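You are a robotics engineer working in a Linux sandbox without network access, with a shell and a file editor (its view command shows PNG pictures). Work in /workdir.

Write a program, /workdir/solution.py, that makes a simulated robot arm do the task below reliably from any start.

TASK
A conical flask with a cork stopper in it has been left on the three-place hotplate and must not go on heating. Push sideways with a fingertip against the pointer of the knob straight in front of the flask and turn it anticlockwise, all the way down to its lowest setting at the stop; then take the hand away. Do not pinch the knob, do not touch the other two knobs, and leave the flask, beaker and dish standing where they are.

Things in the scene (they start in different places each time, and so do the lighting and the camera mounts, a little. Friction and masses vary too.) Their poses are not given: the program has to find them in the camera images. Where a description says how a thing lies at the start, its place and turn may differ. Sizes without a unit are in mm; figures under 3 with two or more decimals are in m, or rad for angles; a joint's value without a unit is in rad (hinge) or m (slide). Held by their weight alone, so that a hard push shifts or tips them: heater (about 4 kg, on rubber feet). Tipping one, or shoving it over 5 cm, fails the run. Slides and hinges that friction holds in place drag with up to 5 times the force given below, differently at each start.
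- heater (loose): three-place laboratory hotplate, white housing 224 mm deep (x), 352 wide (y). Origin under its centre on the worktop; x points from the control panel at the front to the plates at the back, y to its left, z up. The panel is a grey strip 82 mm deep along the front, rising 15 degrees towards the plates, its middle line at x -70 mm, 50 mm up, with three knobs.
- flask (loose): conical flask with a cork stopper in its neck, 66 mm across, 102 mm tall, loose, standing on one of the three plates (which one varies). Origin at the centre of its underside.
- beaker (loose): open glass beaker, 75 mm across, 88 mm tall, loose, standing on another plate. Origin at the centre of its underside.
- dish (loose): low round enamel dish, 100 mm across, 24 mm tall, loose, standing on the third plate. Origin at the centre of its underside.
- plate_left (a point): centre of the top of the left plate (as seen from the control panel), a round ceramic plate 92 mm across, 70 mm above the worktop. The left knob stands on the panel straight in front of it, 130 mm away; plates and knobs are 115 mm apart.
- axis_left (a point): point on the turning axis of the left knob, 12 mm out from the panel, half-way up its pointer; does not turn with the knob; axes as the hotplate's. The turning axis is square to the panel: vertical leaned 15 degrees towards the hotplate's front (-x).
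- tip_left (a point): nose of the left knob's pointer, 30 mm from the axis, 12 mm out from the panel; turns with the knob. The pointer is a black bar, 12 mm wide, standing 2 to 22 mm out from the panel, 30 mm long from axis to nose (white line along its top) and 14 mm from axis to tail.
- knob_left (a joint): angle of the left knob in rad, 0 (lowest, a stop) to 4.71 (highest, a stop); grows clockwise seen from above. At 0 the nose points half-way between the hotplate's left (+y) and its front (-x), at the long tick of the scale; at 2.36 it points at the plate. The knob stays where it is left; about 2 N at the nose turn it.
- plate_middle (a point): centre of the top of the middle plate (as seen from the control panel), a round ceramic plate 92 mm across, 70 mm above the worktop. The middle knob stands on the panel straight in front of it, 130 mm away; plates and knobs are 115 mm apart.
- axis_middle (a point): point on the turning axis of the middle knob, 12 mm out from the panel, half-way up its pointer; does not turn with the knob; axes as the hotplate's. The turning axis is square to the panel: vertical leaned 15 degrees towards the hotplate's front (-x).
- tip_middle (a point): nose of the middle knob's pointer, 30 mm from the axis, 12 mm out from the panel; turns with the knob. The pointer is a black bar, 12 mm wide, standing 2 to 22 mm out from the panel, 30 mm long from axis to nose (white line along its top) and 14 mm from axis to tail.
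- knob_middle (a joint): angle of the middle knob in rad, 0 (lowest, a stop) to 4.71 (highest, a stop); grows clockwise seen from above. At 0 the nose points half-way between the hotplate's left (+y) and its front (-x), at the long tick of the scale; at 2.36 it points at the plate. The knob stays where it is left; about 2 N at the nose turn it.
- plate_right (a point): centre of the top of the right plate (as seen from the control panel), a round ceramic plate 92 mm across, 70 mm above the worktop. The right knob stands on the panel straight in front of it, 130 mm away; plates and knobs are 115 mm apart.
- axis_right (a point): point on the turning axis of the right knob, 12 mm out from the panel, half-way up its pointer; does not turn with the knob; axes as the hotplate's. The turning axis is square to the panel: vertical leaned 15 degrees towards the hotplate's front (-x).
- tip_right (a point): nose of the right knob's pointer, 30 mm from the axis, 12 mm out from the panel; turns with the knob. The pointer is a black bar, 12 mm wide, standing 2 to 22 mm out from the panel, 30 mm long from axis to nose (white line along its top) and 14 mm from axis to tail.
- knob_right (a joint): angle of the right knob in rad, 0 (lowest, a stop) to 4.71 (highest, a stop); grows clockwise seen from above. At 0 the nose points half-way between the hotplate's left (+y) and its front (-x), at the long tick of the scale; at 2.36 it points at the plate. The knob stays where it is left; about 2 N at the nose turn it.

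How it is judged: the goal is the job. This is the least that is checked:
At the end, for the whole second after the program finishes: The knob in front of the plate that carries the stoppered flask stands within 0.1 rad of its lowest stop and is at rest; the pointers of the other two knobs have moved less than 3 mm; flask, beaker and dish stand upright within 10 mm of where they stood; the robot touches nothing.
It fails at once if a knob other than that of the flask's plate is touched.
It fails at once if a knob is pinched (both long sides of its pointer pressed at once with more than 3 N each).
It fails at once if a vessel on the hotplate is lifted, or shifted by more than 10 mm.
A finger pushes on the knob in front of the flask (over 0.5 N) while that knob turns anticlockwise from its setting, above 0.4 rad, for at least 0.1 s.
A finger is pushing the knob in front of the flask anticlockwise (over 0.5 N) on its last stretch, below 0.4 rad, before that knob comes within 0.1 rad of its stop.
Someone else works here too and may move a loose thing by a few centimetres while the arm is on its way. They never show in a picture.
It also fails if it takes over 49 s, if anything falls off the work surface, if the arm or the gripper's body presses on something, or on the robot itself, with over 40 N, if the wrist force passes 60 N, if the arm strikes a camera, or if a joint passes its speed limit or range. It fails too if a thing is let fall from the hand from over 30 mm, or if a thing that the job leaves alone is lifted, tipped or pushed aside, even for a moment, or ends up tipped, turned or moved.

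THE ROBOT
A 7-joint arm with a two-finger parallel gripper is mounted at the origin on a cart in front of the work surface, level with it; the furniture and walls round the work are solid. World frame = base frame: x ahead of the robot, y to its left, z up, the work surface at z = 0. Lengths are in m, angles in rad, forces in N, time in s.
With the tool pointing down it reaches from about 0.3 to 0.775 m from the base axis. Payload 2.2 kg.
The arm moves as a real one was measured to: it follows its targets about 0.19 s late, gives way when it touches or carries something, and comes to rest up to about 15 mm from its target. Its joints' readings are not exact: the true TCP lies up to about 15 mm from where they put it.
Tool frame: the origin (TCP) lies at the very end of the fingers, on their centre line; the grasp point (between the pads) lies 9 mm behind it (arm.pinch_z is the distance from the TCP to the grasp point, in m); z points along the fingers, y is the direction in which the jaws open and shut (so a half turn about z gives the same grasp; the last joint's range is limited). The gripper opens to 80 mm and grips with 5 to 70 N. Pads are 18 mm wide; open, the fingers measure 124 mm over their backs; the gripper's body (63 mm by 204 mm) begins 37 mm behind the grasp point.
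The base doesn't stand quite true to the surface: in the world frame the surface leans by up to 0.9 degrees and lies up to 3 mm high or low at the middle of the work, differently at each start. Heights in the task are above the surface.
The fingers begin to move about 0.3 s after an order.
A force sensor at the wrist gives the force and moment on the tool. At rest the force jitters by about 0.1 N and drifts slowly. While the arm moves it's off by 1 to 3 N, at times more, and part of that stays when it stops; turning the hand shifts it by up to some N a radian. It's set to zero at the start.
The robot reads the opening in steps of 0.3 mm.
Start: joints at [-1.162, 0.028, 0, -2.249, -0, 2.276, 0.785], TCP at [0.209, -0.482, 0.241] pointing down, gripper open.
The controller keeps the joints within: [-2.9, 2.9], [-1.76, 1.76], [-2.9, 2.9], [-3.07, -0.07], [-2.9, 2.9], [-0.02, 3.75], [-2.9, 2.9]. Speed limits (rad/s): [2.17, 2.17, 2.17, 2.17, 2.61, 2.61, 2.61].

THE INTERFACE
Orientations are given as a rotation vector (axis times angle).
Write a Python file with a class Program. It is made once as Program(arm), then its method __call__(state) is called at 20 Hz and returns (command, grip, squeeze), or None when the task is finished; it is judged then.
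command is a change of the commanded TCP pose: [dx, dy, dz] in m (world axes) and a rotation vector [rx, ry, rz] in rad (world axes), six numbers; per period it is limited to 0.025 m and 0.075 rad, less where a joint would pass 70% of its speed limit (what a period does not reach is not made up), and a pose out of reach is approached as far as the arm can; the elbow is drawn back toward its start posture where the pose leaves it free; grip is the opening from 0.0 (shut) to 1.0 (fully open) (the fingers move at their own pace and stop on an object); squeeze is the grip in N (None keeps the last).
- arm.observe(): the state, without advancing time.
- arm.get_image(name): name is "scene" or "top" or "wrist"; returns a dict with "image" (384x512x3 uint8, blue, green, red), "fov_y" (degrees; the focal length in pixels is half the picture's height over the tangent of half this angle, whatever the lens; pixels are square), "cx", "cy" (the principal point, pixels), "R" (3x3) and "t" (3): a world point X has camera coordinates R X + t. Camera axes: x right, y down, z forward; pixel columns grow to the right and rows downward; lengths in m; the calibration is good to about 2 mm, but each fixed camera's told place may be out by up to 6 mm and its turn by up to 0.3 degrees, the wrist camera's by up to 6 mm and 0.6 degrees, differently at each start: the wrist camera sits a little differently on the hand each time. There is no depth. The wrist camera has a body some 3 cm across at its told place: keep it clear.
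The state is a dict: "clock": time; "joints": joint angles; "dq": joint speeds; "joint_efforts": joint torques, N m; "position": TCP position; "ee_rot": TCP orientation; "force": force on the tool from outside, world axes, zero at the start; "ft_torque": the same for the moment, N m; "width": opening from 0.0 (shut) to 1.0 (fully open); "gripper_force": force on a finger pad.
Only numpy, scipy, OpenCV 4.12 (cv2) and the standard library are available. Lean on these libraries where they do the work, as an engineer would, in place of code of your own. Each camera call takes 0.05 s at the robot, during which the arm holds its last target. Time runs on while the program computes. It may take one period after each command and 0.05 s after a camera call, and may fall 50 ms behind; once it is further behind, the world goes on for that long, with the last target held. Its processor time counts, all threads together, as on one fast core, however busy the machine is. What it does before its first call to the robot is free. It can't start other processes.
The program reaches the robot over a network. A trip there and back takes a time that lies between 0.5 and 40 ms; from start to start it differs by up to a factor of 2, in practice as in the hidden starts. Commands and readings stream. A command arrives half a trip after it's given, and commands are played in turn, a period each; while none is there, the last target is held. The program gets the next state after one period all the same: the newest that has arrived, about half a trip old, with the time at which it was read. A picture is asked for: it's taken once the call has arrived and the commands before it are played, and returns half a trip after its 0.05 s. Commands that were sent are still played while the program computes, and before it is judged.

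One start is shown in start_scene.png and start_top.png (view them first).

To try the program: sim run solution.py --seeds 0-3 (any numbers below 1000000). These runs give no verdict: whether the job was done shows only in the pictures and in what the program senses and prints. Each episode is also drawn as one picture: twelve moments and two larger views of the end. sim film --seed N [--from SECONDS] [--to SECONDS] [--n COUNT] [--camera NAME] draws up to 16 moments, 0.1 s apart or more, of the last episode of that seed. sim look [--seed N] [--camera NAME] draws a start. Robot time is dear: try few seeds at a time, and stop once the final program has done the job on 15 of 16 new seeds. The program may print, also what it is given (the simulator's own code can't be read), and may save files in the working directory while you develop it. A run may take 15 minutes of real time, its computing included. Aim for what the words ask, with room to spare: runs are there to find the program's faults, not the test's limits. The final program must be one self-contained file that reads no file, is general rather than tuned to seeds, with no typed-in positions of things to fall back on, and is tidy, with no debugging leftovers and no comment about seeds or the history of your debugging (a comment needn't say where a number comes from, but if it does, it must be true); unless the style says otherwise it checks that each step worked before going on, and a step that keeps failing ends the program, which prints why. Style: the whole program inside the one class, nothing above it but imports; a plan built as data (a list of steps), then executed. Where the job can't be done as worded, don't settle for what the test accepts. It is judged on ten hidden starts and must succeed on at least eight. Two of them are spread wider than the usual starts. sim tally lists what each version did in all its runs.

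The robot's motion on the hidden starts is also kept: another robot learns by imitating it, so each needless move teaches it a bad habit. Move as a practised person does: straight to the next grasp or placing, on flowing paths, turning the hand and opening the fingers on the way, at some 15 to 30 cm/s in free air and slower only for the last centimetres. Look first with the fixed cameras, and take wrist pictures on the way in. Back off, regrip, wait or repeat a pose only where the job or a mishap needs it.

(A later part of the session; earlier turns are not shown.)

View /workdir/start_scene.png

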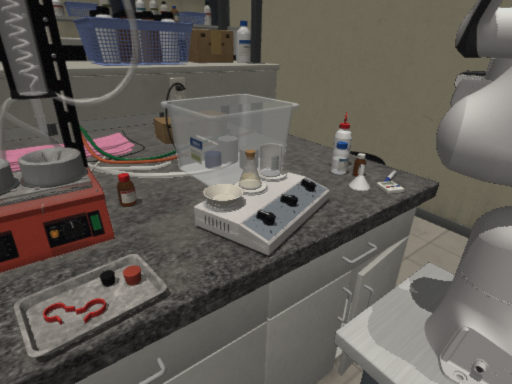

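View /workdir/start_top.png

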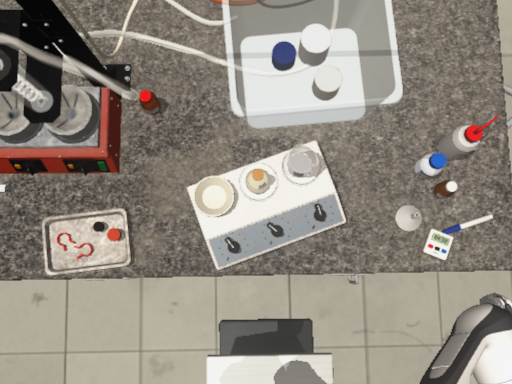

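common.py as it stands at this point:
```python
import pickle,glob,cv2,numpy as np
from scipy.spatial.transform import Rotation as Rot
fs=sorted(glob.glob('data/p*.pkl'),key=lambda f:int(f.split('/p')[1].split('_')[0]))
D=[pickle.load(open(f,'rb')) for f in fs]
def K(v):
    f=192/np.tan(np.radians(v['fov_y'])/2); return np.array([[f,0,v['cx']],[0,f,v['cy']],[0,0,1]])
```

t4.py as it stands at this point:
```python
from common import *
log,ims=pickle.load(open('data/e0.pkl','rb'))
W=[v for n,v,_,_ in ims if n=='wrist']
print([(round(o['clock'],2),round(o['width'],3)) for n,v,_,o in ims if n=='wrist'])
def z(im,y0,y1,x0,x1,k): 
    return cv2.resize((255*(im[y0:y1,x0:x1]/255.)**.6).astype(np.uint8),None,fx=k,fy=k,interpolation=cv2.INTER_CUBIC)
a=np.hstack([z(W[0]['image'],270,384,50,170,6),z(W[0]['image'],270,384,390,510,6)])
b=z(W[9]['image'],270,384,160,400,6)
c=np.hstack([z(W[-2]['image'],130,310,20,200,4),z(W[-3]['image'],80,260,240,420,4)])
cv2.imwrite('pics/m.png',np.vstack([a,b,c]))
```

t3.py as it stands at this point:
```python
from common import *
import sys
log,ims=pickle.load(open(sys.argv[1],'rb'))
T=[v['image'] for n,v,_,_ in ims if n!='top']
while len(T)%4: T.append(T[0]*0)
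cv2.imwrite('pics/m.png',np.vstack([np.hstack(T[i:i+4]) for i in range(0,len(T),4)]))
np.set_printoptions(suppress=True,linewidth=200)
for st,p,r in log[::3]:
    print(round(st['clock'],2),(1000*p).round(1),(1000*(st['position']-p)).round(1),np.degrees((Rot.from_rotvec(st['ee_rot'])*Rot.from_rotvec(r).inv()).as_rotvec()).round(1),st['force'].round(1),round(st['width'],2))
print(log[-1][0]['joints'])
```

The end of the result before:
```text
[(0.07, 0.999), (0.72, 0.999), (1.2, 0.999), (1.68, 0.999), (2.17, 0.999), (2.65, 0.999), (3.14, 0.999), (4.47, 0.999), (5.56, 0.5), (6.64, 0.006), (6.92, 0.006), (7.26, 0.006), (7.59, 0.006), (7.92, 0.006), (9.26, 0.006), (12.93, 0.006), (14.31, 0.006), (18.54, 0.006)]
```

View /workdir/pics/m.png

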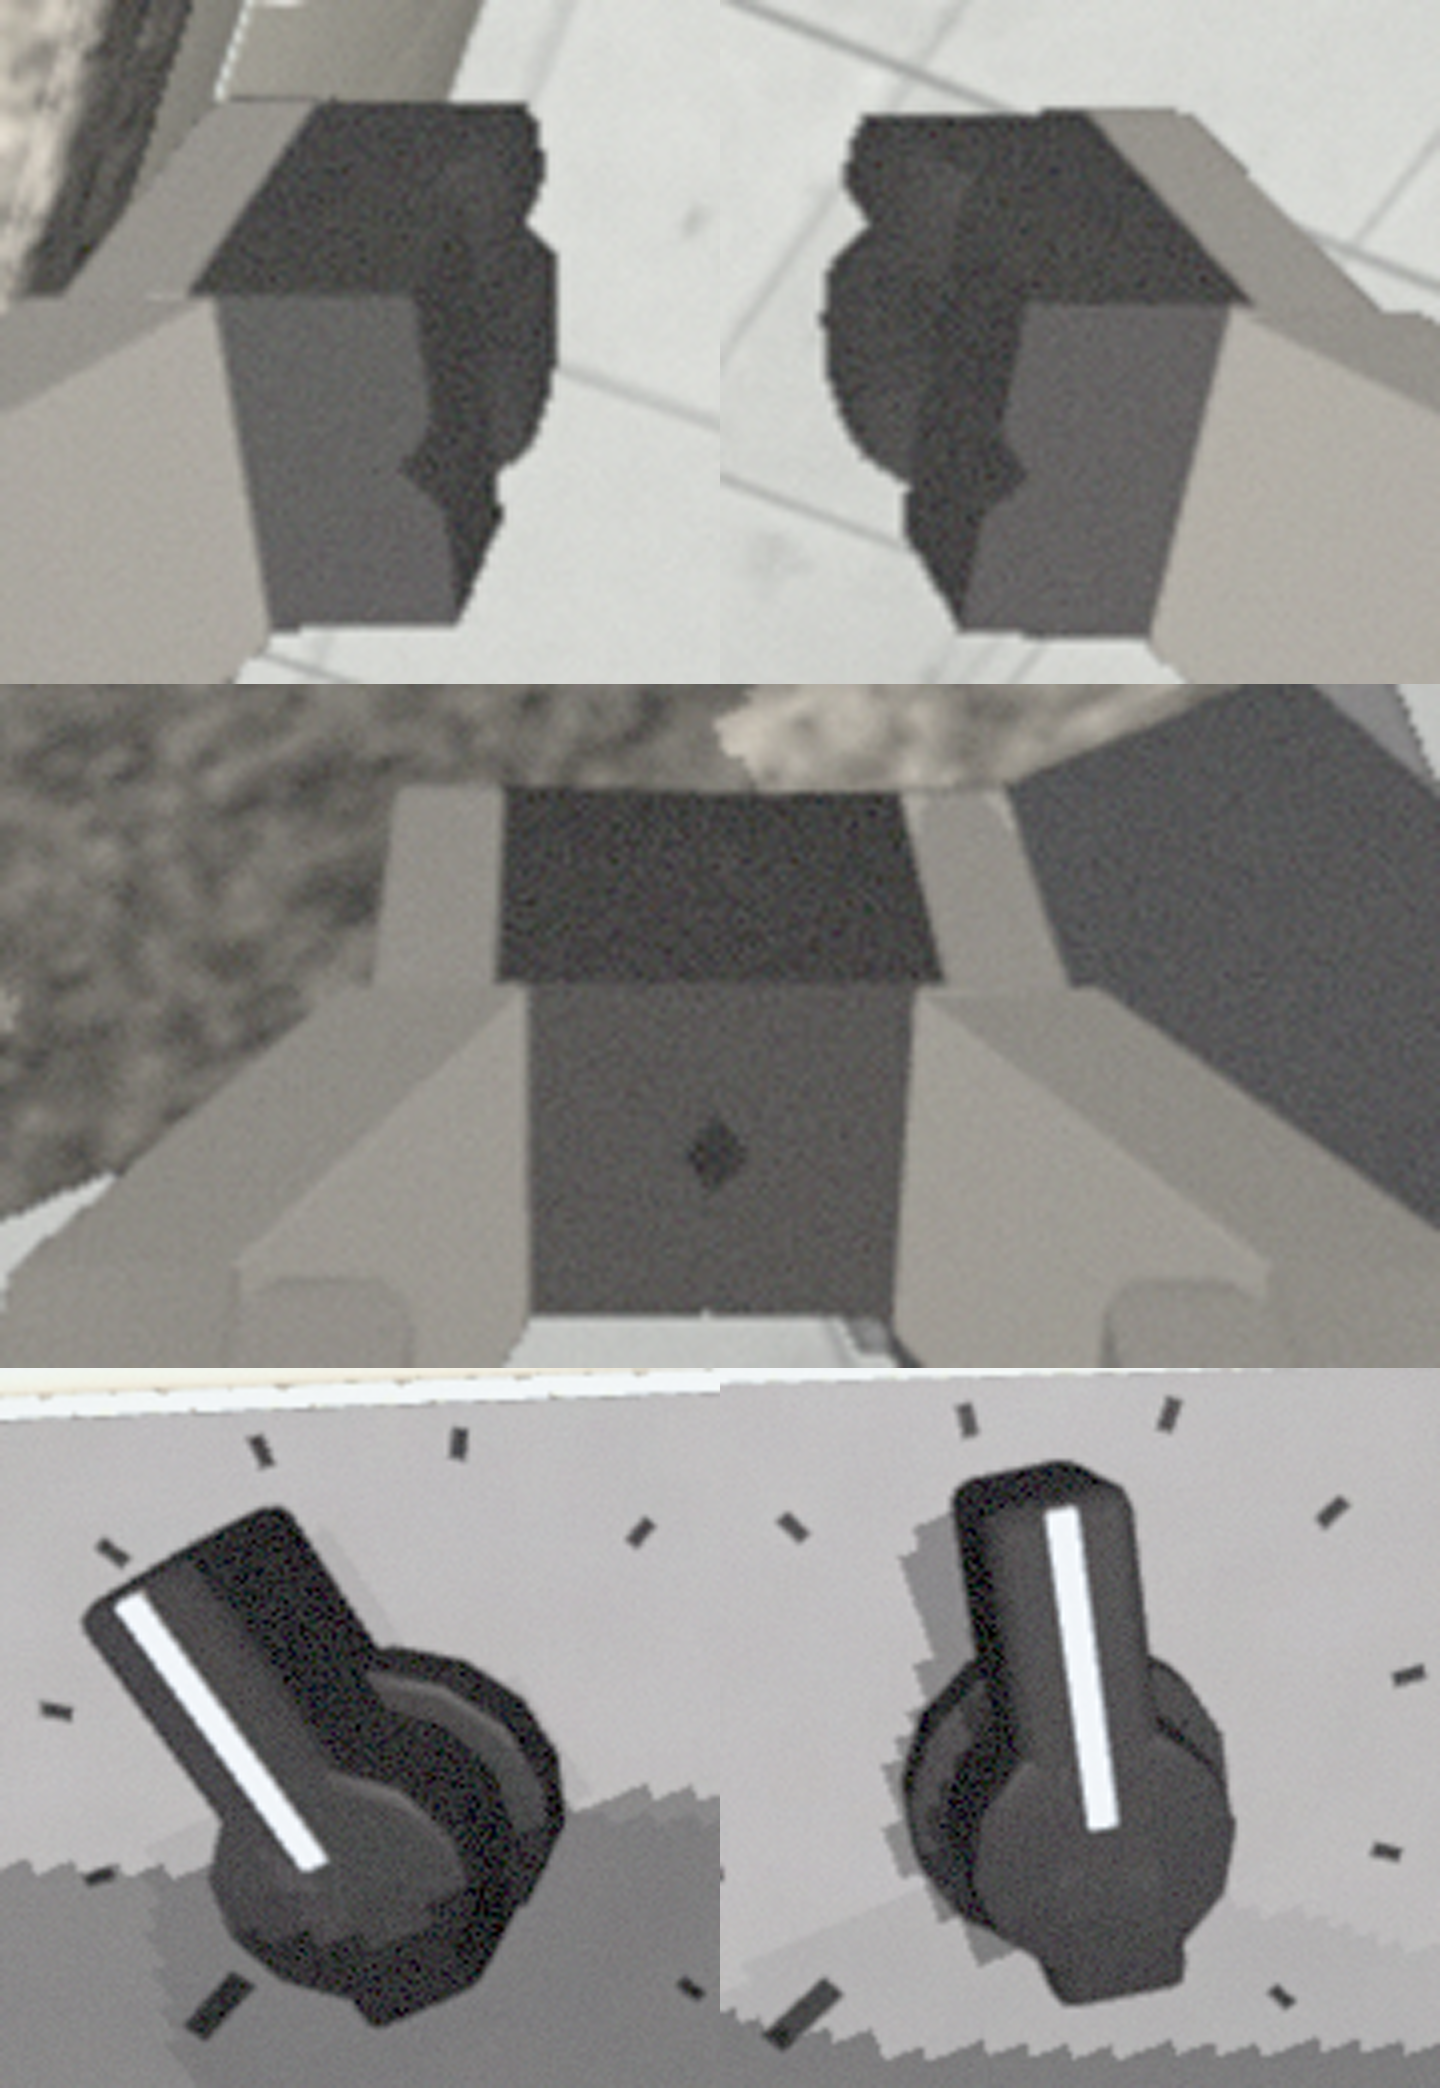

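```bash
cd /workdir; cat > t5.py <<'E'
from common import *
from scipy.optimize import least_squares
np.set_printoptions(suppress=True,linewidth=200,precision=3)
log,ims=pickle.load(open('data/e0.pkl','rb'))
t=np.array([l[0]['clock'] for l in log]);X=np.array([l[0]['position'] for l in log]);C=np.array([l[1] for l in log])
# plant: command k is played during the period before state k+1
def sim(p):
    d,t1,t2=p[:3]
    tt=np.arange(0,t[-1],.005); tk=np.ravel(np.c_[t[1:]-.05,t[1:]-1e-4]); ck=np.repeat(C[:-1],2,0); ck[2::2]=C[:-2]
    u=np.c_[[np.interp(tt-d,tk,ck[:,i]) for i in range(3)]].T
    from scipy.signal import lfilter
    for T in (t1,t2):
        a=np.exp(-.005/T); u=lfilter([1-a],[1,-a],u-u[0],axis=0)+u[0]
    return np.c_[[np.interp(t,tt,u[:,i]) for i in range(3)]].T
m=(t<4.4)|((t>6.6)&(t<9))
r=least_squares(lambda p:(sim(p)+p[3:]-X)[m].ravel(),[.05,.1,.03,0,0,0],bounds=([-.1,.002,.002,-1,-1,-1],1)); print(r.x,np.std(r.fun))
E=(X-sim(r.x))*1000
for i in range(0,len(t),4):
    if t[i]<15: print(round(t[i],2),E[i].round(1))
W=[v for n,v,_,_ in ims if n=='wrist']
out=[]
for v in (W[5],W[7],W[12],W[13],W[14],W[15]):
    g=cv2.GaussianBlur(cv2.cvtColor(v['image'],cv2.COLOR_BGR2GRAY),(0,0),.6)
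    bg=cv2.morphologyEx(g,cv2.MORPH_CLOSE,np.ones((9,9),np.uint8))
    q=1-g/(bg+1.)
    out.append(np.clip(q*400,0,255).astype(np.uint8))
cv2.imwrite('pics/m.png',np.vstack([np.hstack(out[:3]),np.hstack(out[3:])]))
E
python3 t5.py
```

View /workdir/pics/m.png

```text
[ 0.118  0.052  0.052 -0.001 -0.004  0.001] 0.0034795918470565644
0.0 [-0.3 -0.6  0. ]
0.48 [-0.3 -0.7  0. ]
0.77 [ 0.4 -6.9 -2.4]
0.97 [ 2.4 -7.4 -3.4]
1.25 [  5.4 -11.4  -4.5]
1.45 [ 6.2 -6.9 -3.3]
1.73 [ 9.1 -8.3 -4. ]
1.93 [ 8.1 -2.7 -2.8]
2.22 [ 7.8 -3.5 -2.1]
2.42 [ 5.8  0.5 -1.2]
2.7 [-1.5 -2.7  2. ]
2.9 [-4.9 -0.4  2.3]
3.19 [-5.8 -4.4  3.4]
3.39 [-4.5 -3.8  2.2]
3.59 [-3.8 -4.1  1.2]
3.79 [-3.4 -3.1  0.6]
3.99 [-3.2 -3.7  0.7]
4.19 [-3.2 -3.7  0.7]
4.39 [-3.2 -3.5  0.7]
4.68 [-3.3 -3.3  0.6]
4.88 [-3.2 -3.4  0.7]
5.08 [-3.2 -3.4  0.7]
5.28 [-3.2 -3.3  0.7]
5.48 [-3.2 -3.2  0.6]
5.76 [-3.2 -3.1  0.6]
5.96 [-3.2 -3.1  0.6]
6.16 [-3.1 -3.1  0.6]
6.36 [-3.1 -3.   0.6]
6.56 [-3.1 -2.9  0.6]
6.84 [-3.2 -2.8  0.6]
7.12 [-4.6 -2.9  2.6]
7.41 [-6.8 -0.6  4.1]
7.69 [-7.2 -1.   6.5]
7.98 [-6.2 -3.1  6.2]
8.18 [-5.1 -5.1  3.1]
8.38 [-4.3 -4.3  1.9]
8.57 [-3.2 -3.5  0.9]
8.78 [-2.8 -3.2  1.1]
8.98 [-2.6 -3.4  1.1]
9.18 [-2.4 -3.5  1.1]
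9.54 [-2.3 -3.5  1.2]
9.74 [-3.6 -3.3  2. ]
9.94 [-3.4 -1.9  2.9]
10.14 [-2.9 -1.2  2.6]
10.34 [-2.5 -1.2  2.3]
10.54 [-2.  -1.4  2. ]
10.74 [-1.7 -1.7  1.8]
10.94 [-0.6 -1.4  1.8]
11.14 [ 2.1 -0.8  1.9]
11.34 [ 4.  -0.6  1.4]
11.54 [ 4.3 -0.9 -0.3]
11.74 [ 4.7 -1.8 -2.5]
11.94 [ 5.5 -2.1 -4.5]
12.14 [ 5.2 -2.6 -5.6]
12.34 [ 5.3 -2.6 -5. ]
12.54 [ 5.4 -2.6 -4.7]
12.74 [ 5.4 -2.7 -4.7]
13.02 [ 5.3 -2.7 -4.6]
13.22 [ 3.5 -3.2 -4.4]
13.42 [-1.7 -5.3 -0.7]
13.62 [-3.1 -4.4  4.6]
13.82 [-2.4 -2.7  4.3]
14.02 [-1.2 -1.9  1.8]
14.22 [-1.2 -1.1  1.2]
14.51 [-1.3 -0.5  1.5]
14.71 [-2.1 -1.1  2.2]
14.91 [-2.7 -1.6  2.3]
```

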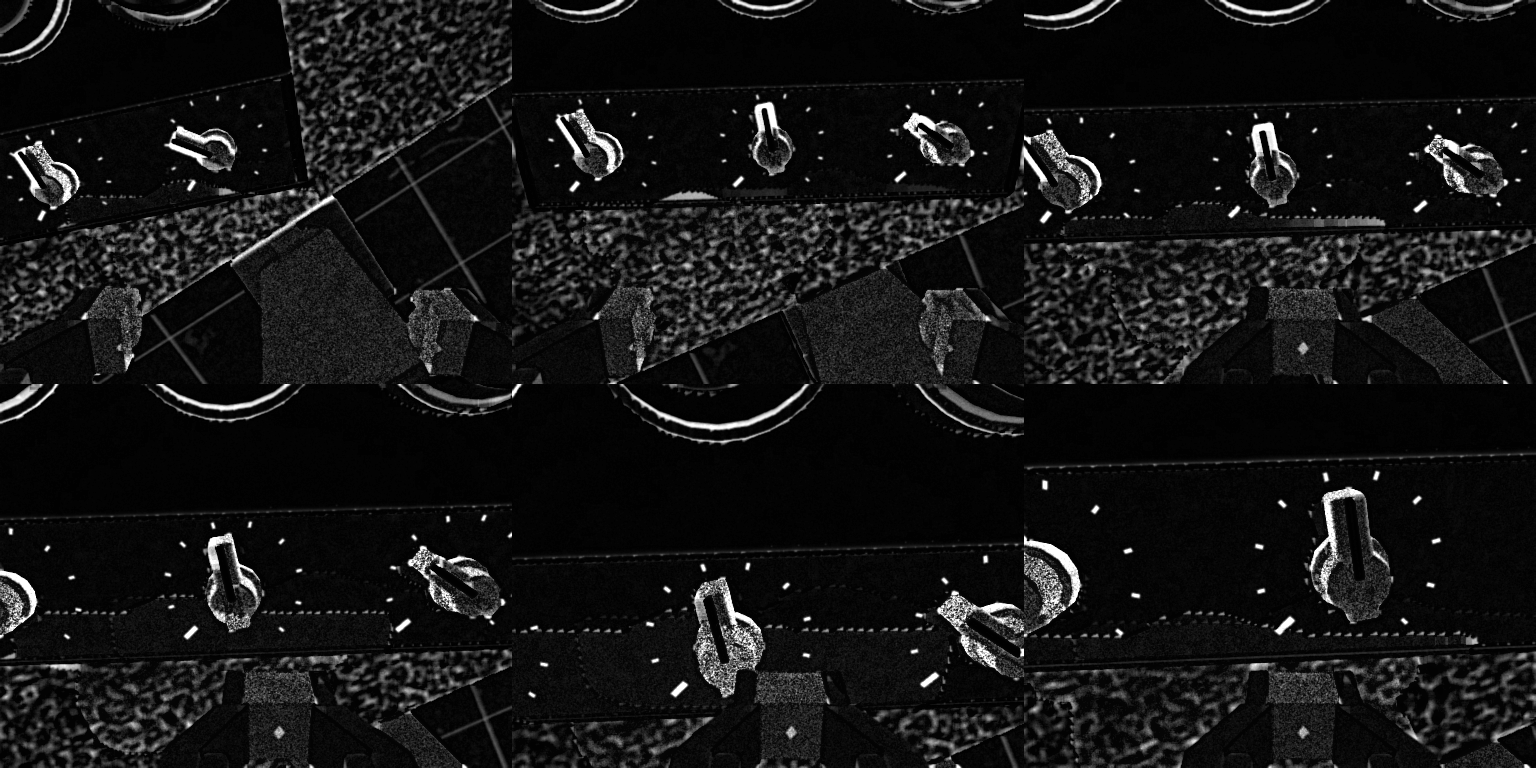

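```bash
cd /workdir; cat > solution.py <<'E'
from collections import Counter, deque

import cv2
import numpy as np
from scipy.interpolate import BPoly
from scipy.ndimage import map_coordinates, uniform_filter
from scipy.optimize import least_squares, minimize
from scipy.spatial import cKDTree
from scipy.spatial.transform import Rotation


class Program:
    """Turns down the hotplate knob in front of the stoppered flask with the shut fingertips.

    The top camera finds the hotplate and the cork. On the way in, the wrist camera follows the
    scale ticks on the panel. The fingertip comes down beside the pointer, sweeps it round until
    the stop is felt and lifts away; a last picture confirms the setting.

    Panel frame: origin at the foot of the middle knob, x up the slope, y to the left, z along
    the knobs' axes. A bearing is a direction in that frame, anticlockwise from x.
    """

    PERIOD = 0.05
    ATTEMPTS = 3
    LAST_RETRY = 36.0                       # clock time after which there is no room for another try

    # Hotplate.
    HOUSING_HALF = (0.112, 0.176)
    PANEL_CENTRE = np.array([-0.070, 0.0, 0.050])
    PANEL_HALF = (0.040, 0.170)
    PANEL_SLOPE = Rotation.from_euler("y", -15, degrees=True)
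    PITCH = 0.115
    PLACES = {"left": PITCH, "middle": 0.0, "right": -PITCH}
    CORK_X, CORK_Z = 0.060, 0.168
    POINTER_LENGTH, POINTER_HALF_WIDTH, POINTER_TOP = 0.030, 0.006, 0.022
    STOP_BEARING, KNOB_RANGE = 0.75 * np.pi, 1.5 * np.pi
    TICK_RADII = np.array([0.0365] + [0.0355] * 9)

    # Hand. The outline is that of one rubber pad as the wrist camera sees it, in the tool frame
    # with y measured from the gripping face.
    FINGERTIP_HALF = np.array([0.0087, 0.0142])
    FULL_OPENING = 0.080
    PAD_OUTLINE = 1e-3 * np.array([
        [8.6, 9.3, -16.5], [8.6, 9.3, -3.1], [8.6, 0.0, -3.1], [3.7, 0.0, -0.2],
        [-2.0, 0.0, 0.0], [-5.2, 0.0, -0.9], [-8.6, 0.0, -4.0]])
    SQUEEZE = 20.0

    # Motion.
    PUSH_RADIUS = 0.022                     # from the knob's axis to the nearest part of the fingertip
    PUSH_HEIGHT = 0.009
    ENTRY_GAP = 0.42                        # angle left between fingertip and pointer when coming down
    SAFE_HEIGHT = 0.036                     # lowest height before the hand is lined up
    CLEAR_HEIGHT = 0.140
    TRAVEL_SPEED, ENTRY_SPEED, TURN_SPEED, STOP_SPEED = 0.30, 0.05, 0.045, 0.014
    ACCELERATION, BRAKING = 0.7, 0.35
    ARM_LAGS = np.array([0.20, 0.27, 0.34])
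    GAIN_P, GAIN_I = 0.35, 3.5

    # Checks.
    BUMP_FORCE, STOP_FORCE, MAX_FORCE = 7.0, 4.0, 28.0
    OFF_SETTING = 0.06

    class StepFailed(Exception):
        """A step's own check did not hold."""

    def __init__(self, arm):
        self.arm = arm
        self.state = None
        self.grip = 1.0
        self.panel_rot = self.panel_pos = None
        self.knob_y = self.setting = None
        self.mount_error = np.zeros(3)
        self.finger_row = None
        self.target_pos = self.target_rot = None
        self.trail = deque(maxlen=20)
        self.bias, self.correction, self.error = np.zeros((3, 3))
        self.free_force = np.zeros(3)
        self.drag = 0.0
        self.ticks = self.scale_ticks()
        self.track, self.track_length, self.track_bearing = self.fingertip_track()
        self.runner = self.execute(self.make_plan())

    def __call__(self, state):
        self.state = state
        command = next(self.runner, None)
        return None if command is None else (command, self.grip, self.SQUEEZE)

    # ------------------------------------------------------------------ plan

    def make_plan(self):
        """The steps in order; after a failure, 'recover' is run and the plan resumes at 'retry'."""
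        return [
            dict(name="survey", run=self.survey, recover=None, retry="survey"),
            dict(name="calibrate", run=self.calibrate, recover=None, retry="calibrate"),
            dict(name="reach", run=self.reach, recover=self.withdraw, retry="reach"),
            dict(name="turn", run=self.turn, recover=self.withdraw, retry="inspect"),
            dict(name="withdraw", run=self.withdraw, recover=None, retry="withdraw"),
            dict(name="inspect", run=self.inspect, recover=None, retry="reach"),
        ]

    def execute(self, plan):
        names = [step["name"] for step in plan]
        failures = Counter()
        self.target_pos = self.state["position"].copy()
        self.target_rot = Rotation.from_rotvec(self.state["ee_rot"])
        index = 0
        while index < len(plan):
            step = plan[index]
            try:
                yield from step["run"]() or ()
                index += 1
            except self.StepFailed as reason:
                print(f"{step['name']} failed: {reason}")
                failures[step["name"]] += 1
                if step["recover"]:
                    yield from self.recover(step["recover"])
                if failures[step["name"]] >= self.ATTEMPTS or self.state["clock"] > self.LAST_RETRY:
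                    print(f"giving up at step '{step['name']}': {reason}")
                    return
                index = names.index(step["retry"])
        print(f"done: the knob stands at {self.setting:.2f} rad")

    def recover(self, action):
        try:
            yield from action()
        except self.StepFailed as reason:
            print(f"recovery failed: {reason}")

    def require(self, condition, reason):
        if not condition:
            raise self.StepFailed(reason)

    # ----------------------------------------------------------------- steps

    def survey(self):
        """Finds the hotplate, the flask's place and roughly the pointer with the top camera."""
        view = self.picture("top")
        _, yaw, centre = self.match_hotplate(view, (0.55, 0.0), 0.62, 0.005, np.arange(-90, 91, 6))
        score, yaw, centre = self.match_hotplate(view, centre, 0.24, 0.002, yaw + np.arange(-4, 5))
        self.require(score > 0.5, "no hotplate in the top picture")
        heading, origin = Rotation.from_euler("z", yaw, degrees=True), np.append(centre, 0.0)
        self.panel_rot = heading * self.PANEL_SLOPE
        self.panel_pos = origin + heading.apply(self.PANEL_CENTRE)

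        corks = {name: self.cork_colour(view, origin + heading.apply([self.CORK_X, y, self.CORK_Z]))
                 for name, y in self.PLACES.items()}
        place, runner_up, _ = sorted(corks, key=corks.get, reverse=True)
        self.require(corks[place] > corks[runner_up] + 0.08, "no plate clearly carries the cork")
        self.knob_y = self.PLACES[place]
        self.setting = self.read_bar(view)
        print(f"flask on the {place} plate, its knob at about {self.setting:.1f} rad")

    def calibrate(self):
        """Finds where the wrist camera really sits from the outline of the open finger pads."""
        self.mount_error = np.zeros(3)
        view = self.picture("wrist")
        tool = Rotation.from_rotvec(self.state["ee_rot"])
        corners = self.PAD_OUTLINE + [0, self.state["width"] * self.FULL_OPENING / 2, 0]
        edges = np.linspace(corners[:-1], corners[1:], 8)[1:-1].reshape(-1, 3)
        along = np.tile(np.diff(corners, axis=0), (6, 1))
        points, normals = [], []
        for side in (1, -1):
            world = self.state["position"] + tool.apply(edges * [1, side, 1])
            step = self.project(view, world + tool.apply(0.01 * along * [1, side, 1]))
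            step -= self.project(view, world)
            points.append(world)
            normals.append(side * step[:, ::-1] * [-1, 1] / np.linalg.norm(step, axis=1)[:, None])
        points, normals = np.vstack(points), np.vstack(normals)
        brightness = cv2.GaussianBlur(np.log(view["grey"] + 10), (0, 0), 1.2)

        def contrast(shift_mm):
            pixels = self.project(view, points + 1e-3 * (shift_mm @ view["R"])[..., None, :])
            outside, inside = (self.sample(brightness, pixels + k * normals) for k in (1.5, -1.5))
            return np.tanh(outside - inside).mean(axis=-1)

        grid = np.mgrid[-9:10, -9:10, -8:9:2].reshape(3, -1).T.astype(float)
        start = grid[np.argmax(contrast(grid))]
        fit = minimize(lambda shift: -contrast(shift), start, method="Nelder-Mead", options=dict(
            initial_simplex=start + np.vstack([np.zeros(3), 0.7 * np.eye(3)]), xatol=0.05))
        self.require(-fit.fun > 0.25, "the finger pads are not seen in the wrist picture")
        self.mount_error = 1e-3 * fit.x
        self.finger_row = self.project(view, points + self.mount_error @ view["R"])[:, 1].min()
        self.grip = 0.0

    def reach(self):
        """One curve to the spot beside the pointer, re-aimed by wrist pictures on the way."""
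        start, start_rot = self.target_pos.copy(), self.target_rot
        self.bias, self.correction = np.zeros((2, 3))
        goal = self.entry_point()
        phase = speed = 0.0
        sighted, next_look, held = False, 0.0, 0
        while phase < 1:
            height = self.in_knob_frame(self.state["position"])[2]
            if self.state["clock"] >= next_look and self.worth_a_look():
                sighted = self.look() and (sighted or height < self.CLEAR_HEIGHT + 0.02)
                next_look = self.state["clock"] + 0.28
            miss = self.entry_point() - goal
            goal = goal + self.limit(0.4 * miss, 0.006)
            up = self.panel_rot.apply([0, 0, 1])
            rise = np.clip(0.5 * np.linalg.norm(goal - start), 0.06, 0.17)
            curve, lengths = self.bezier([start, goal + rise * up, goal + 0.4 * rise * up, goal])
            done = np.interp(phase, np.linspace(0, 1, len(lengths)), lengths)
            left = lengths[-1] - done

            off_line = np.linalg.norm(self.panel_rot.inv().apply(self.error)[:2])
            lined_up = sighted and np.linalg.norm(miss) < 0.003 and off_line < 0.004
            above_safe = left - (self.SAFE_HEIGHT - self.PUSH_HEIGHT)
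            speed = self.pace(speed, above_safe, self.ENTRY_SPEED)
            if -0.004 < above_safe < 0.002 and not (lined_up and self.state["width"] < 0.05):
                speed, held = 0.0, held + 1
                self.require(held < 40, "could not line up with the knob")
            done = min(done + speed * self.PERIOD, lengths[-1])
            phase = np.interp(done, lengths, np.linspace(0, 1, len(lengths)))

            if height > self.SAFE_HEIGHT:
                self.free_force += 0.3 * (self.state["force"] - self.free_force)
            self.require(np.linalg.norm(self.contact_force()) < self.BUMP_FORCE, "bumped on the way in")
            swing = (self.panel_rot * Rotation.from_euler("x", np.pi) * start_rot.inv()).as_rotvec()
            share = min(done / max(lengths[-1] - 0.06, 0.03), 1.0)
            rot = Rotation.from_rotvec(swing * share ** 2 * (3 - 2 * share)) * start_rot
            yield self.follow(self.point_along(curve, lengths, done), rot, steer=left < 0.12)

    def turn(self):
        """Sweeps the pointer anticlockwise until the force rises at the stop."""
        stop = self.track_position(self.STOP_BEARING)
        done = self.entry_position()
        pushes = deque(maxlen=6)
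        near_stop, speed = False, self.STOP_SPEED
        while True:
            here = self.in_knob_frame(self.state["position"])
            reached = self.track_length[np.argmin(np.linalg.norm(self.track - here, axis=1))]
            force = self.contact_force()
            pushes.append(-force @ self.push_direction(reached))
            if not near_stop and reached > stop - 0.007:
                near_stop, self.drag = True, max(self.drag, np.median(pushes))
            if near_stop:
                rise = pushes[-1] - self.drag
                if rise > (self.STOP_FORCE if reached > stop - 0.003 else 2 * self.STOP_FORCE):
                    return
            self.require(np.linalg.norm(force) < self.MAX_FORCE, "the knob is blocked")
            self.require(reached < stop + 0.008 and done < stop + 0.030, "the stop was not felt")

            speed = min(speed + 0.01, np.interp(stop - done, [0.003, 0.016], [self.STOP_SPEED, self.TURN_SPEED]))
            done += speed * self.PERIOD
            point = self.in_world(self.point_along(self.track, self.track_length, done))
            yield self.follow(point, self.target_rot, steer=not near_stop)

    def withdraw(self):
        """Eases off the pointer and rises clear of the panel in one curve."""
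        here = self.in_knob_frame(self.state["position"])
        reached = self.track_length[np.argmin(np.linalg.norm(self.track - here, axis=1))]
        eased = self.state["position"] - 0.007 * self.push_direction(reached)
        clear = self.in_world([here[0] - 0.02, here[1], self.CLEAR_HEIGHT])
        above = eased + 0.015 * self.panel_rot.apply([0, 0, 1])
        curve, lengths = self.bezier([self.target_pos, eased, eased, above, clear])
        self.bias, self.correction = np.zeros((2, 3))
        done, speed = 0.0, self.ENTRY_SPEED
        while done < lengths[-1]:
            speed = self.pace(speed, lengths[-1] - done, 0.02)
            done += speed * self.PERIOD
            yield self.follow(self.point_along(curve, lengths, done), self.target_rot)
        height = self.in_knob_frame(self.state["position"])[2]
        self.require(height > 2 * self.SAFE_HEIGHT, "the hand did not come clear")

    def inspect(self):
        """Confirms with the wrist camera that the pointer stands at the stop."""
        self.require(any(self.look(need_pointer=True) for _ in range(self.ATTEMPTS)), "the knob is not seen")
        self.require(self.setting < self.OFF_SETTING, f"the knob still stands at {self.setting:.2f} rad")

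    # ---------------------------------------------------------------- motion

    def follow(self, point, rot, steer=False):
        """The command that leads the TCP along; 'steer' also works off the measured path error."""
        now = self.state["clock"]
        self.trail.append([now, *point])
        times, *axes = np.transpose(self.trail)
        expected = np.array([np.interp(now - self.ARM_LAGS, times, axis).mean() for axis in axes])
        self.error = expected - self.state["position"]
        if steer:
            self.bias = self.limit(self.bias + self.GAIN_I * self.PERIOD * self.error, 0.035)
            self.correction += 0.6 * (self.bias + self.GAIN_P * self.error - self.correction)
        shift = self.limit(point + self.correction - self.target_pos, 0.022)
        twist = self.limit((rot * self.target_rot.inv()).as_rotvec(), 0.065)
        self.target_pos = self.target_pos + shift
        self.target_rot = Rotation.from_rotvec(twist) * self.target_rot
        return np.concatenate([shift, twist])

    def pace(self, speed, distance, final_speed):
        """The next path speed, so as to be down to final_speed after the given distance."""
        braking = np.sqrt(final_speed ** 2 + 2 * self.BRAKING * max(distance - speed * self.PERIOD, 0))
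        return min(speed + self.ACCELERATION * self.PERIOD, self.TRAVEL_SPEED, braking)

    def contact_force(self):
        return self.state["force"] - self.free_force

    def fingertip_track(self):
        """The TCP's loop round a knob that keeps the fingertip PUSH_RADIUS from the axis.

        Returns its points, the distance along it, and the bearing it pushes the pointer to.
        """
        angles = np.linspace(-4.5, 4.5, 180)
        radial = np.column_stack([np.cos(angles), np.sin(angles)])
        loop = self.PUSH_RADIUS * radial + self.FINGERTIP_HALF * np.sign(radial)
        lengths = self.arc_lengths(loop)
        even = np.arange(0, lengths[-1], 0.0005)
        loop = self.point_along(loop, lengths, even)
        corners = self.FINGERTIP_HALF * [[1, 1], [-1, 1], [-1, -1], [1, -1]]
        rim = np.linspace(corners, np.roll(corners, 1, axis=0), 60).reshape(-1, 2) @ [1, 1j]
        centres = loop @ [1, 1j]
        rims = centres[:, None] + rim
        lead = np.angle(rims / centres[:, None]) + np.arcsin(self.POINTER_HALF_WIDTH / abs(rims))
        lead[abs(rims) > np.hypot(self.POINTER_LENGTH, self.POINTER_HALF_WIDTH)] = -np.inf
        bearings = np.maximum.accumulate(np.unwrap(np.angle(centres)) + lead.max(axis=1))
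        bearings -= 2 * np.pi * np.round(bearings[len(bearings) // 2] / (2 * np.pi))
        return np.column_stack([loop, np.full(len(loop), self.PUSH_HEIGHT)]), even, bearings

    def track_position(self, bearing):
        return np.interp(bearing, self.track_bearing, self.track_length)

    def entry_position(self):
        return self.track_position(self.STOP_BEARING - self.setting - self.ENTRY_GAP)

    def entry_point(self):
        return self.in_world(self.point_along(self.track, self.track_length, self.entry_position()))

    def push_direction(self, position):
        """World direction square to the pointer when the fingertip is this far along its track."""
        bearing = np.interp(position, self.track_length, self.track_bearing)
        return self.panel_rot.apply([-np.sin(bearing), np.cos(bearing), 0])

    def in_world(self, points):
        return self.panel_pos + (np.asarray(points) + [0, self.knob_y, 0]) @ self.panel_rot.as_matrix().T

    def in_knob_frame(self, point):
        return self.panel_rot.inv().apply(point - self.panel_pos) - [0, self.knob_y, 0]

    def bezier(self, controls):
        curve = BPoly(np.array(controls)[:, None], [0, 1])(np.linspace(0, 1, 150))
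        return curve, self.arc_lengths(curve)

    @staticmethod
    def arc_lengths(curve):
        return np.append(0, np.cumsum(np.linalg.norm(np.diff(curve, axis=0), axis=1)))

    @staticmethod
    def point_along(curve, lengths, distance):
        return np.stack([np.interp(distance, lengths, axis) for axis in curve.T], axis=-1)

    @staticmethod
    def limit(vector, size):
        return vector * size / max(np.linalg.norm(vector), size)

    # ---------------------------------------------------------------- vision

    def picture(self, name):
        view = dict(self.arm.get_image(name))
        self.state = self.arm.observe()
        focal = view["image"].shape[0] / 2 / np.tan(np.radians(view["fov_y"]) / 2)
        view["K"] = np.array([[focal, 0, view["cx"]], [0, focal, view["cy"]], [0, 0, 1]])
        view["grey"] = cv2.cvtColor(view["image"], cv2.COLOR_BGR2GRAY).astype(np.float32)
        if name == "wrist":
            view["t"] = view["t"] + self.mount_error
        return view

    @staticmethod
    def project(view, points):
        rays = (points @ view["R"].T + view["t"]) @ view["K"].T
        return rays[..., :2] / rays[..., 2:]

    @staticmethod
    def sample(image, pixels):
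        return map_coordinates(image, [pixels[..., 1], pixels[..., 0]], order=1, mode="nearest")

    def match_hotplate(self, view, centre, reach, cell, yaws):
        """Best match of a drawn hotplate to the picture seen as a map: score, yaw in degrees, centre."""
        size, half = int(2 * reach / cell), int(0.22 / cell)
        corner = np.append(np.subtract(centre, reach), self.PANEL_CENTRE[2] + 0.005)
        to_image = view["K"] @ np.column_stack([view["R"][:, :2] * cell, view["R"] @ corner + view["t"]])
        ground = cv2.warpPerspective(cv2.GaussianBlur(view["grey"], (0, 0), 0.7), to_image, (size, size),
                                     flags=cv2.WARP_INVERSE_MAP | cv2.INTER_LINEAR,
                                     borderMode=cv2.BORDER_REPLICATE)
        y, x = np.mgrid[-half:half + 1, -half:half + 1] * cell
        drawing = np.full(x.shape, 0.35, np.float32)
        drawing[(abs(x) < self.HOUSING_HALF[0]) & (abs(y) < self.HOUSING_HALF[1])] = 1.0
        drawing[(abs(x - self.PANEL_CENTRE[0]) < self.PANEL_HALF[0]) & (abs(y) < self.PANEL_HALF[1])] = 0.55
        for knob_y in self.PLACES.values():
            drawing[np.hypot(x - self.PANEL_CENTRE[0], y - knob_y) < 0.016] = 0.0
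        matches = []
        for yaw in yaws:
            turned = cv2.warpAffine(drawing, cv2.getRotationMatrix2D((half, half), -float(yaw), 1),
                                    drawing.shape, borderMode=cv2.BORDER_REPLICATE)
            _, score, _, at = cv2.minMaxLoc(cv2.matchTemplate(ground, turned, cv2.TM_CCOEFF_NORMED))
            matches.append((score, yaw, corner[:2] + cell * np.add(at, half)))
        return max(matches, key=lambda match: match[0])

    def cork_colour(self, view, point):
        """How orange the most orange patch near a point is, from 0 to 1."""
        patch = cv2.getRectSubPix(view["image"], (27, 27), tuple(self.project(view, point)))
        blue, _, red = cv2.split(cv2.blur(patch.astype(np.float32), (5, 5)))
        return float(((red - blue) / (red + 20)).max())

    def along_pointer(self, view, settings, side, height):
        """Pixels along a line parallel to the pointer, one row for each trial setting."""
        spots = np.exp(1j * (self.STOP_BEARING - settings))[:, None] * (np.linspace(0.012, 0.027, 12) + 1j * side)
        return self.project(view, self.in_world(np.dstack([spots.real, spots.imag, np.full(spots.shape, height)])))

    def read_bar(self, view):
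        """Rough knob setting from where the black bar lies."""
        settings = np.arange(0, self.KNOB_RANGE, 0.05)
        unlined = cv2.morphologyEx(view["grey"], cv2.MORPH_OPEN, np.ones((3, 3), np.uint8))
        shade = sum(self.sample(unlined, self.along_pointer(view, settings, side, self.POINTER_TOP / 2))
                    for side in (-0.004, 0.0, 0.004))
        return settings[np.argmin(shade.mean(axis=1))]

    def read_line(self, view):
        """Knob setting from the white line on the pointer, or None if that is not in plain view."""
        settings = np.arange(-0.2, self.KNOB_RANGE + 0.2, 0.01)
        grey = cv2.GaussianBlur(view["grey"], (0, 0), 1.0)
        pixels = [self.along_pointer(view, settings, side, self.POINTER_TOP) for side in (0, -0.003, 0.003)]
        line, left, right = (self.sample(grey, row) for row in pixels)
        contrast = (line - np.maximum(left, right)).mean(axis=1)
        best = np.argmax(contrast)
        if contrast[best] < 25 or not self.in_view(view, pixels[0][best]).all():
            return None
        weights = np.maximum(contrast - 0.6 * contrast[best], 0) * (abs(settings - settings[best]) < 0.2)
        return np.average(settings, weights=weights)

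    def in_view(self, view, pixels):
        """Whether pixels lie in the wrist picture, above the fingers."""
        return ((pixels > 4) & (pixels < [view["grey"].shape[1] - 4, self.finger_row])).all(axis=-1)

    def worth_a_look(self):
        """Whether the hand is near enough to show the knob, yet not so low that it hides it."""
        x, y, height = self.in_knob_frame(self.state["position"])
        return height > self.SAFE_HEIGHT - 0.005 and np.hypot(x, y) < 0.05 + 0.6 * height

    def look(self, need_pointer=False):
        """Updates the panel's pose and the knob's setting from a wrist picture; True if it did."""
        view = self.picture("wrist")
        pose = self.locate_panel(view)
        if pose is None:
            return False
        self.panel_rot, self.panel_pos = pose
        setting = self.read_line(view)
        if setting is not None:
            self.setting = setting
        return setting is not None or not need_pointer

    def scale_ticks(self):
        """Centres of the scale ticks round all three knobs, in the panel frame."""
        ring = self.TICK_RADII * np.exp(1j * (self.STOP_BEARING - np.linspace(0, self.KNOB_RANGE, 10)))
        spots = np.concatenate([ring + 1j * y for y in self.PLACES.values()])
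        return np.column_stack([spots.real, spots.imag, np.zeros(len(spots))])

    def find_marks(self, view):
        """Pixels of small dark marks on a plain ground."""
        grey = cv2.GaussianBlur(view["grey"], (0, 0), 0.6)
        depth = 1 - grey / (cv2.morphologyEx(grey, cv2.MORPH_CLOSE, np.ones((11, 11), np.uint8)) + 1)
        clutter = cv2.blur(np.minimum(depth, 0.2), (21, 21))
        _, _, stats, centres = cv2.connectedComponentsWithStats((depth > 0.2).astype(np.uint8))
        small = (stats[:, cv2.CC_STAT_AREA] >= 3) & (stats[:, 2:4].max(axis=1) < 30)
        return centres[small & (self.sample(clutter, centres) < 0.09)]

    def pair_ticks(self, view, marks):
        """Pairs ticks with marks by a vote on how the panel has shifted, turned and risen."""
        eye = self.panel_rot.inv().apply(-view["R"].T @ view["t"] - self.panel_pos)
        rays = np.column_stack([marks, np.ones(len(marks))]) @ np.linalg.inv(view["K"]).T
        rays = self.panel_rot.inv().apply(rays @ view["R"])
        seen = (eye - rays * eye[2] / rays[:, 2:]) @ [1, 1j, 0]
        warps = np.outer(np.linspace(0.92, 1.08, 5), np.exp(1j * np.radians(np.arange(-14, 15, 2)))).ravel()
        shifts = seen[:, None] - warps[:, None, None] * (self.ticks @ [1, 1j, 0])
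        cell, half = 0.002, 45
        warp, mark, tick = np.nonzero(abs(shifts) < cell * (half - 1))
        shifts = shifts[warp, mark, tick]
        rows, columns = (np.round(part / cell).astype(int) + half for part in (shifts.real, shifts.imag))
        votes = np.zeros((len(warps), 2 * half, 2 * half), np.float32)
        np.add.at(votes, (warp, rows, columns), 1)
        best, row, column = np.unravel_index(np.argmax(uniform_filter(votes, (1, 3, 3))), votes.shape)
        agree = (warp == best) & (abs(rows - row) <= 1) & (abs(columns - column) <= 1)
        return tick[agree], mark[agree]

    def locate_panel(self, view):
        """The panel's rotation and position from the scale ticks, or None if too few are seen."""
        marks = self.find_marks(view)
        if len(marks) < 6:
            return None
        tree = cKDTree(marks)

        def pose(change):
            return Rotation.from_rotvec(change[:3]) * self.panel_rot, self.panel_pos + change[3:]

        def tick_pixels(change):
            rot, pos = pose(change)
            return self.project(view, rot.apply(self.ticks) + pos)

        def misfit(change):
            return np.append(tick_pixels(change)[tick] - marks[mark], change[:2] / 0.02)

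        tick, mark = self.pair_ticks(view, marks)
        change = np.zeros(6)
        for tolerance in (4.0, 2.0):
            if len(tick) < 6:
                return None
            change = least_squares(misfit, change, loss="soft_l1", f_scale=0.7, x_scale=0.01, max_nfev=15).x
            distance, nearest = tree.query(tick_pixels(change))
            tick = np.flatnonzero(distance < tolerance)
            mark = nearest[tick]
        if len(tick) < 6:
            return None

        def support(change):
            pixels = tick_pixels(change)
            found = tree.query(pixels)[0] < 4.0
            missing = self.in_view(view, pixels) & ~found
            return found.sum() - 0.5 * missing.sum() - 50 * np.linalg.norm(change[3:])

        # The three scales look alike, so the fit is also tried one knob to either side.
        sideways = np.append(np.zeros(3), pose(change)[0].apply([0, self.PITCH, 0]))
        return pose(max((change + k * sideways for k in (-1, 0, 1)), key=support))
E
cat > t6.py <<'E'
from common import *
import time,sys
from solution import Program
np.set_printoptions(suppress=True,linewidth=200,precision=4)
class Arm:
    def get_image(s,n): return s.d[n]
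    def observe(s): return s.d['state']
T=[]
for i,d in enumerate(D):
    a=Arm();a.d=d;p=Program(a);p.state=d['state']
    t=time.process_time();p.survey();t1=time.process_time();p.calibrate();t2=time.process_time()
    v=p.picture('top')
    hd=p.panel_rot*p.PANEL_SLOPE.inv(); o=p.panel_pos-hd.apply(p.PANEL_CENTRE)
    print(i,p.panel_pos,hd.as_rotvec(degrees=True)[2].round(),p.mount_error*1000,round(t1-t,3),round(t2-t1,3),[round(p.cork_colour(v,o+hd.apply([.06,y,.168])),2) for y in (.115,0,-.115)])
    v=p.picture('wrist');st=d['state'];Rt=Rot.from_rotvec(st['ee_rot'])
    im=cv2.resize(v['image'],None,fx=3,fy=3,interpolation=cv2.INTER_CUBIC)
    for s in (1,-1):
        px=p.project(v,st['position']+Rt.apply((p.PAD_OUTLINE+[0,.04,0])*[1,s,1]))
        cv2.polylines(im,[np.round(px*3+1).astype(np.int32)],False,(0,0,255))
    T.append(np.hstack([im[840:,170:480],im[840:,1150:1460]]))
cv2.imwrite('pics/m.png',np.vstack([np.hstack(T[i:i+3]) for i in range(0,12,3)]))
E
python3 t6.py
```

View /workdir/pics/m.png

```text
flask on the middle plate, its knob at about 1.8 rad
0 [ 0.5151 -0.0557  0.05  ] 3.0 [ 2.9112  4.2113 -2.0072] 0.046 0.049 [0.12, 0.6, 0.16]
flask on the left plate, its knob at about 1.7 rad
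1 [0.4582 0.1529 0.05  ] -4.0 [-3.1305  3.2239 -1.5326] 0.041 0.029 [0.63, 0.23, 0.16]
flask on the middle plate, its knob at about 1.9 rad
2 [ 0.4783 -0.0001  0.05  ] 5.0 [1.5194 4.904  0.6645] 0.041 0.032 [0.19, 0.61, 0.14]
flask on the right plate, its knob at about 1.7 rad
3 [ 0.433  -0.1318  0.05  ] -1.0 [ 1.1151  1.0355 -3.6575] 0.04 0.027 [0.15, 0.1, 0.59]
flask on the left plate, its knob at about 2.5 rad
4 [0.4924 0.0461 0.05  ] -15.0 [ 0.9311 -1.6761  2.8287] 0.042 0.029 [0.61, 0.15, 0.12]
flask on the middle plate, its knob at about 2.2 rad
5 [0.4806 0.0474 0.05  ] -23.0 [ 2.2516 -3.7479  0.0237] 0.041 0.027 [0.2, 0.63, 0.21]
flask on the middle plate, its knob at about 2.4 rad
6 [ 0.4507 -0.0667  0.05  ] 8.0 [ 2.7109  2.0654 -5.2765] 0.043 0.029 [0.14, 0.53, 0.05]
flask on the right plate, its knob at about 1.6 rad
7 [0.4909 0.089  0.05  ] 9.0 [-0.885   1.0626 -2.643 ] 0.042 0.026 [0.17, 0.14, 0.61]
flask on the middle plate, its knob at about 2.1 rad
8 [0.4483 0.1396 0.05  ] 11.0 [-1.4135  2.5431 -2.1555] 0.04 0.026 [0.23, 0.64, 0.21]
flask on the left plate, its knob at about 2.2 rad
9 [ 0.4713 -0.0054  0.05  ] 11.0 [ 3.1734  1.4796 -2.7081] 0.042 0.027 [0.61, 0.11, 0.18]
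flask on the middle plate, its knob at about 2.4 rad
10 [ 0.4568 -0.0713  0.05  ] -13.0 [-2.8041  3.369   2.6032] 0.041 0.029 [0.18, 0.58, 0.15]
flask on the right plate, its knob at about 2.6 rad
11 [ 0.4779 -0.028   0.05  ] -9.0 [2.3032 4.8018 1.9105] 0.042 0.027 [0.13, 0.18, 0.6]
```

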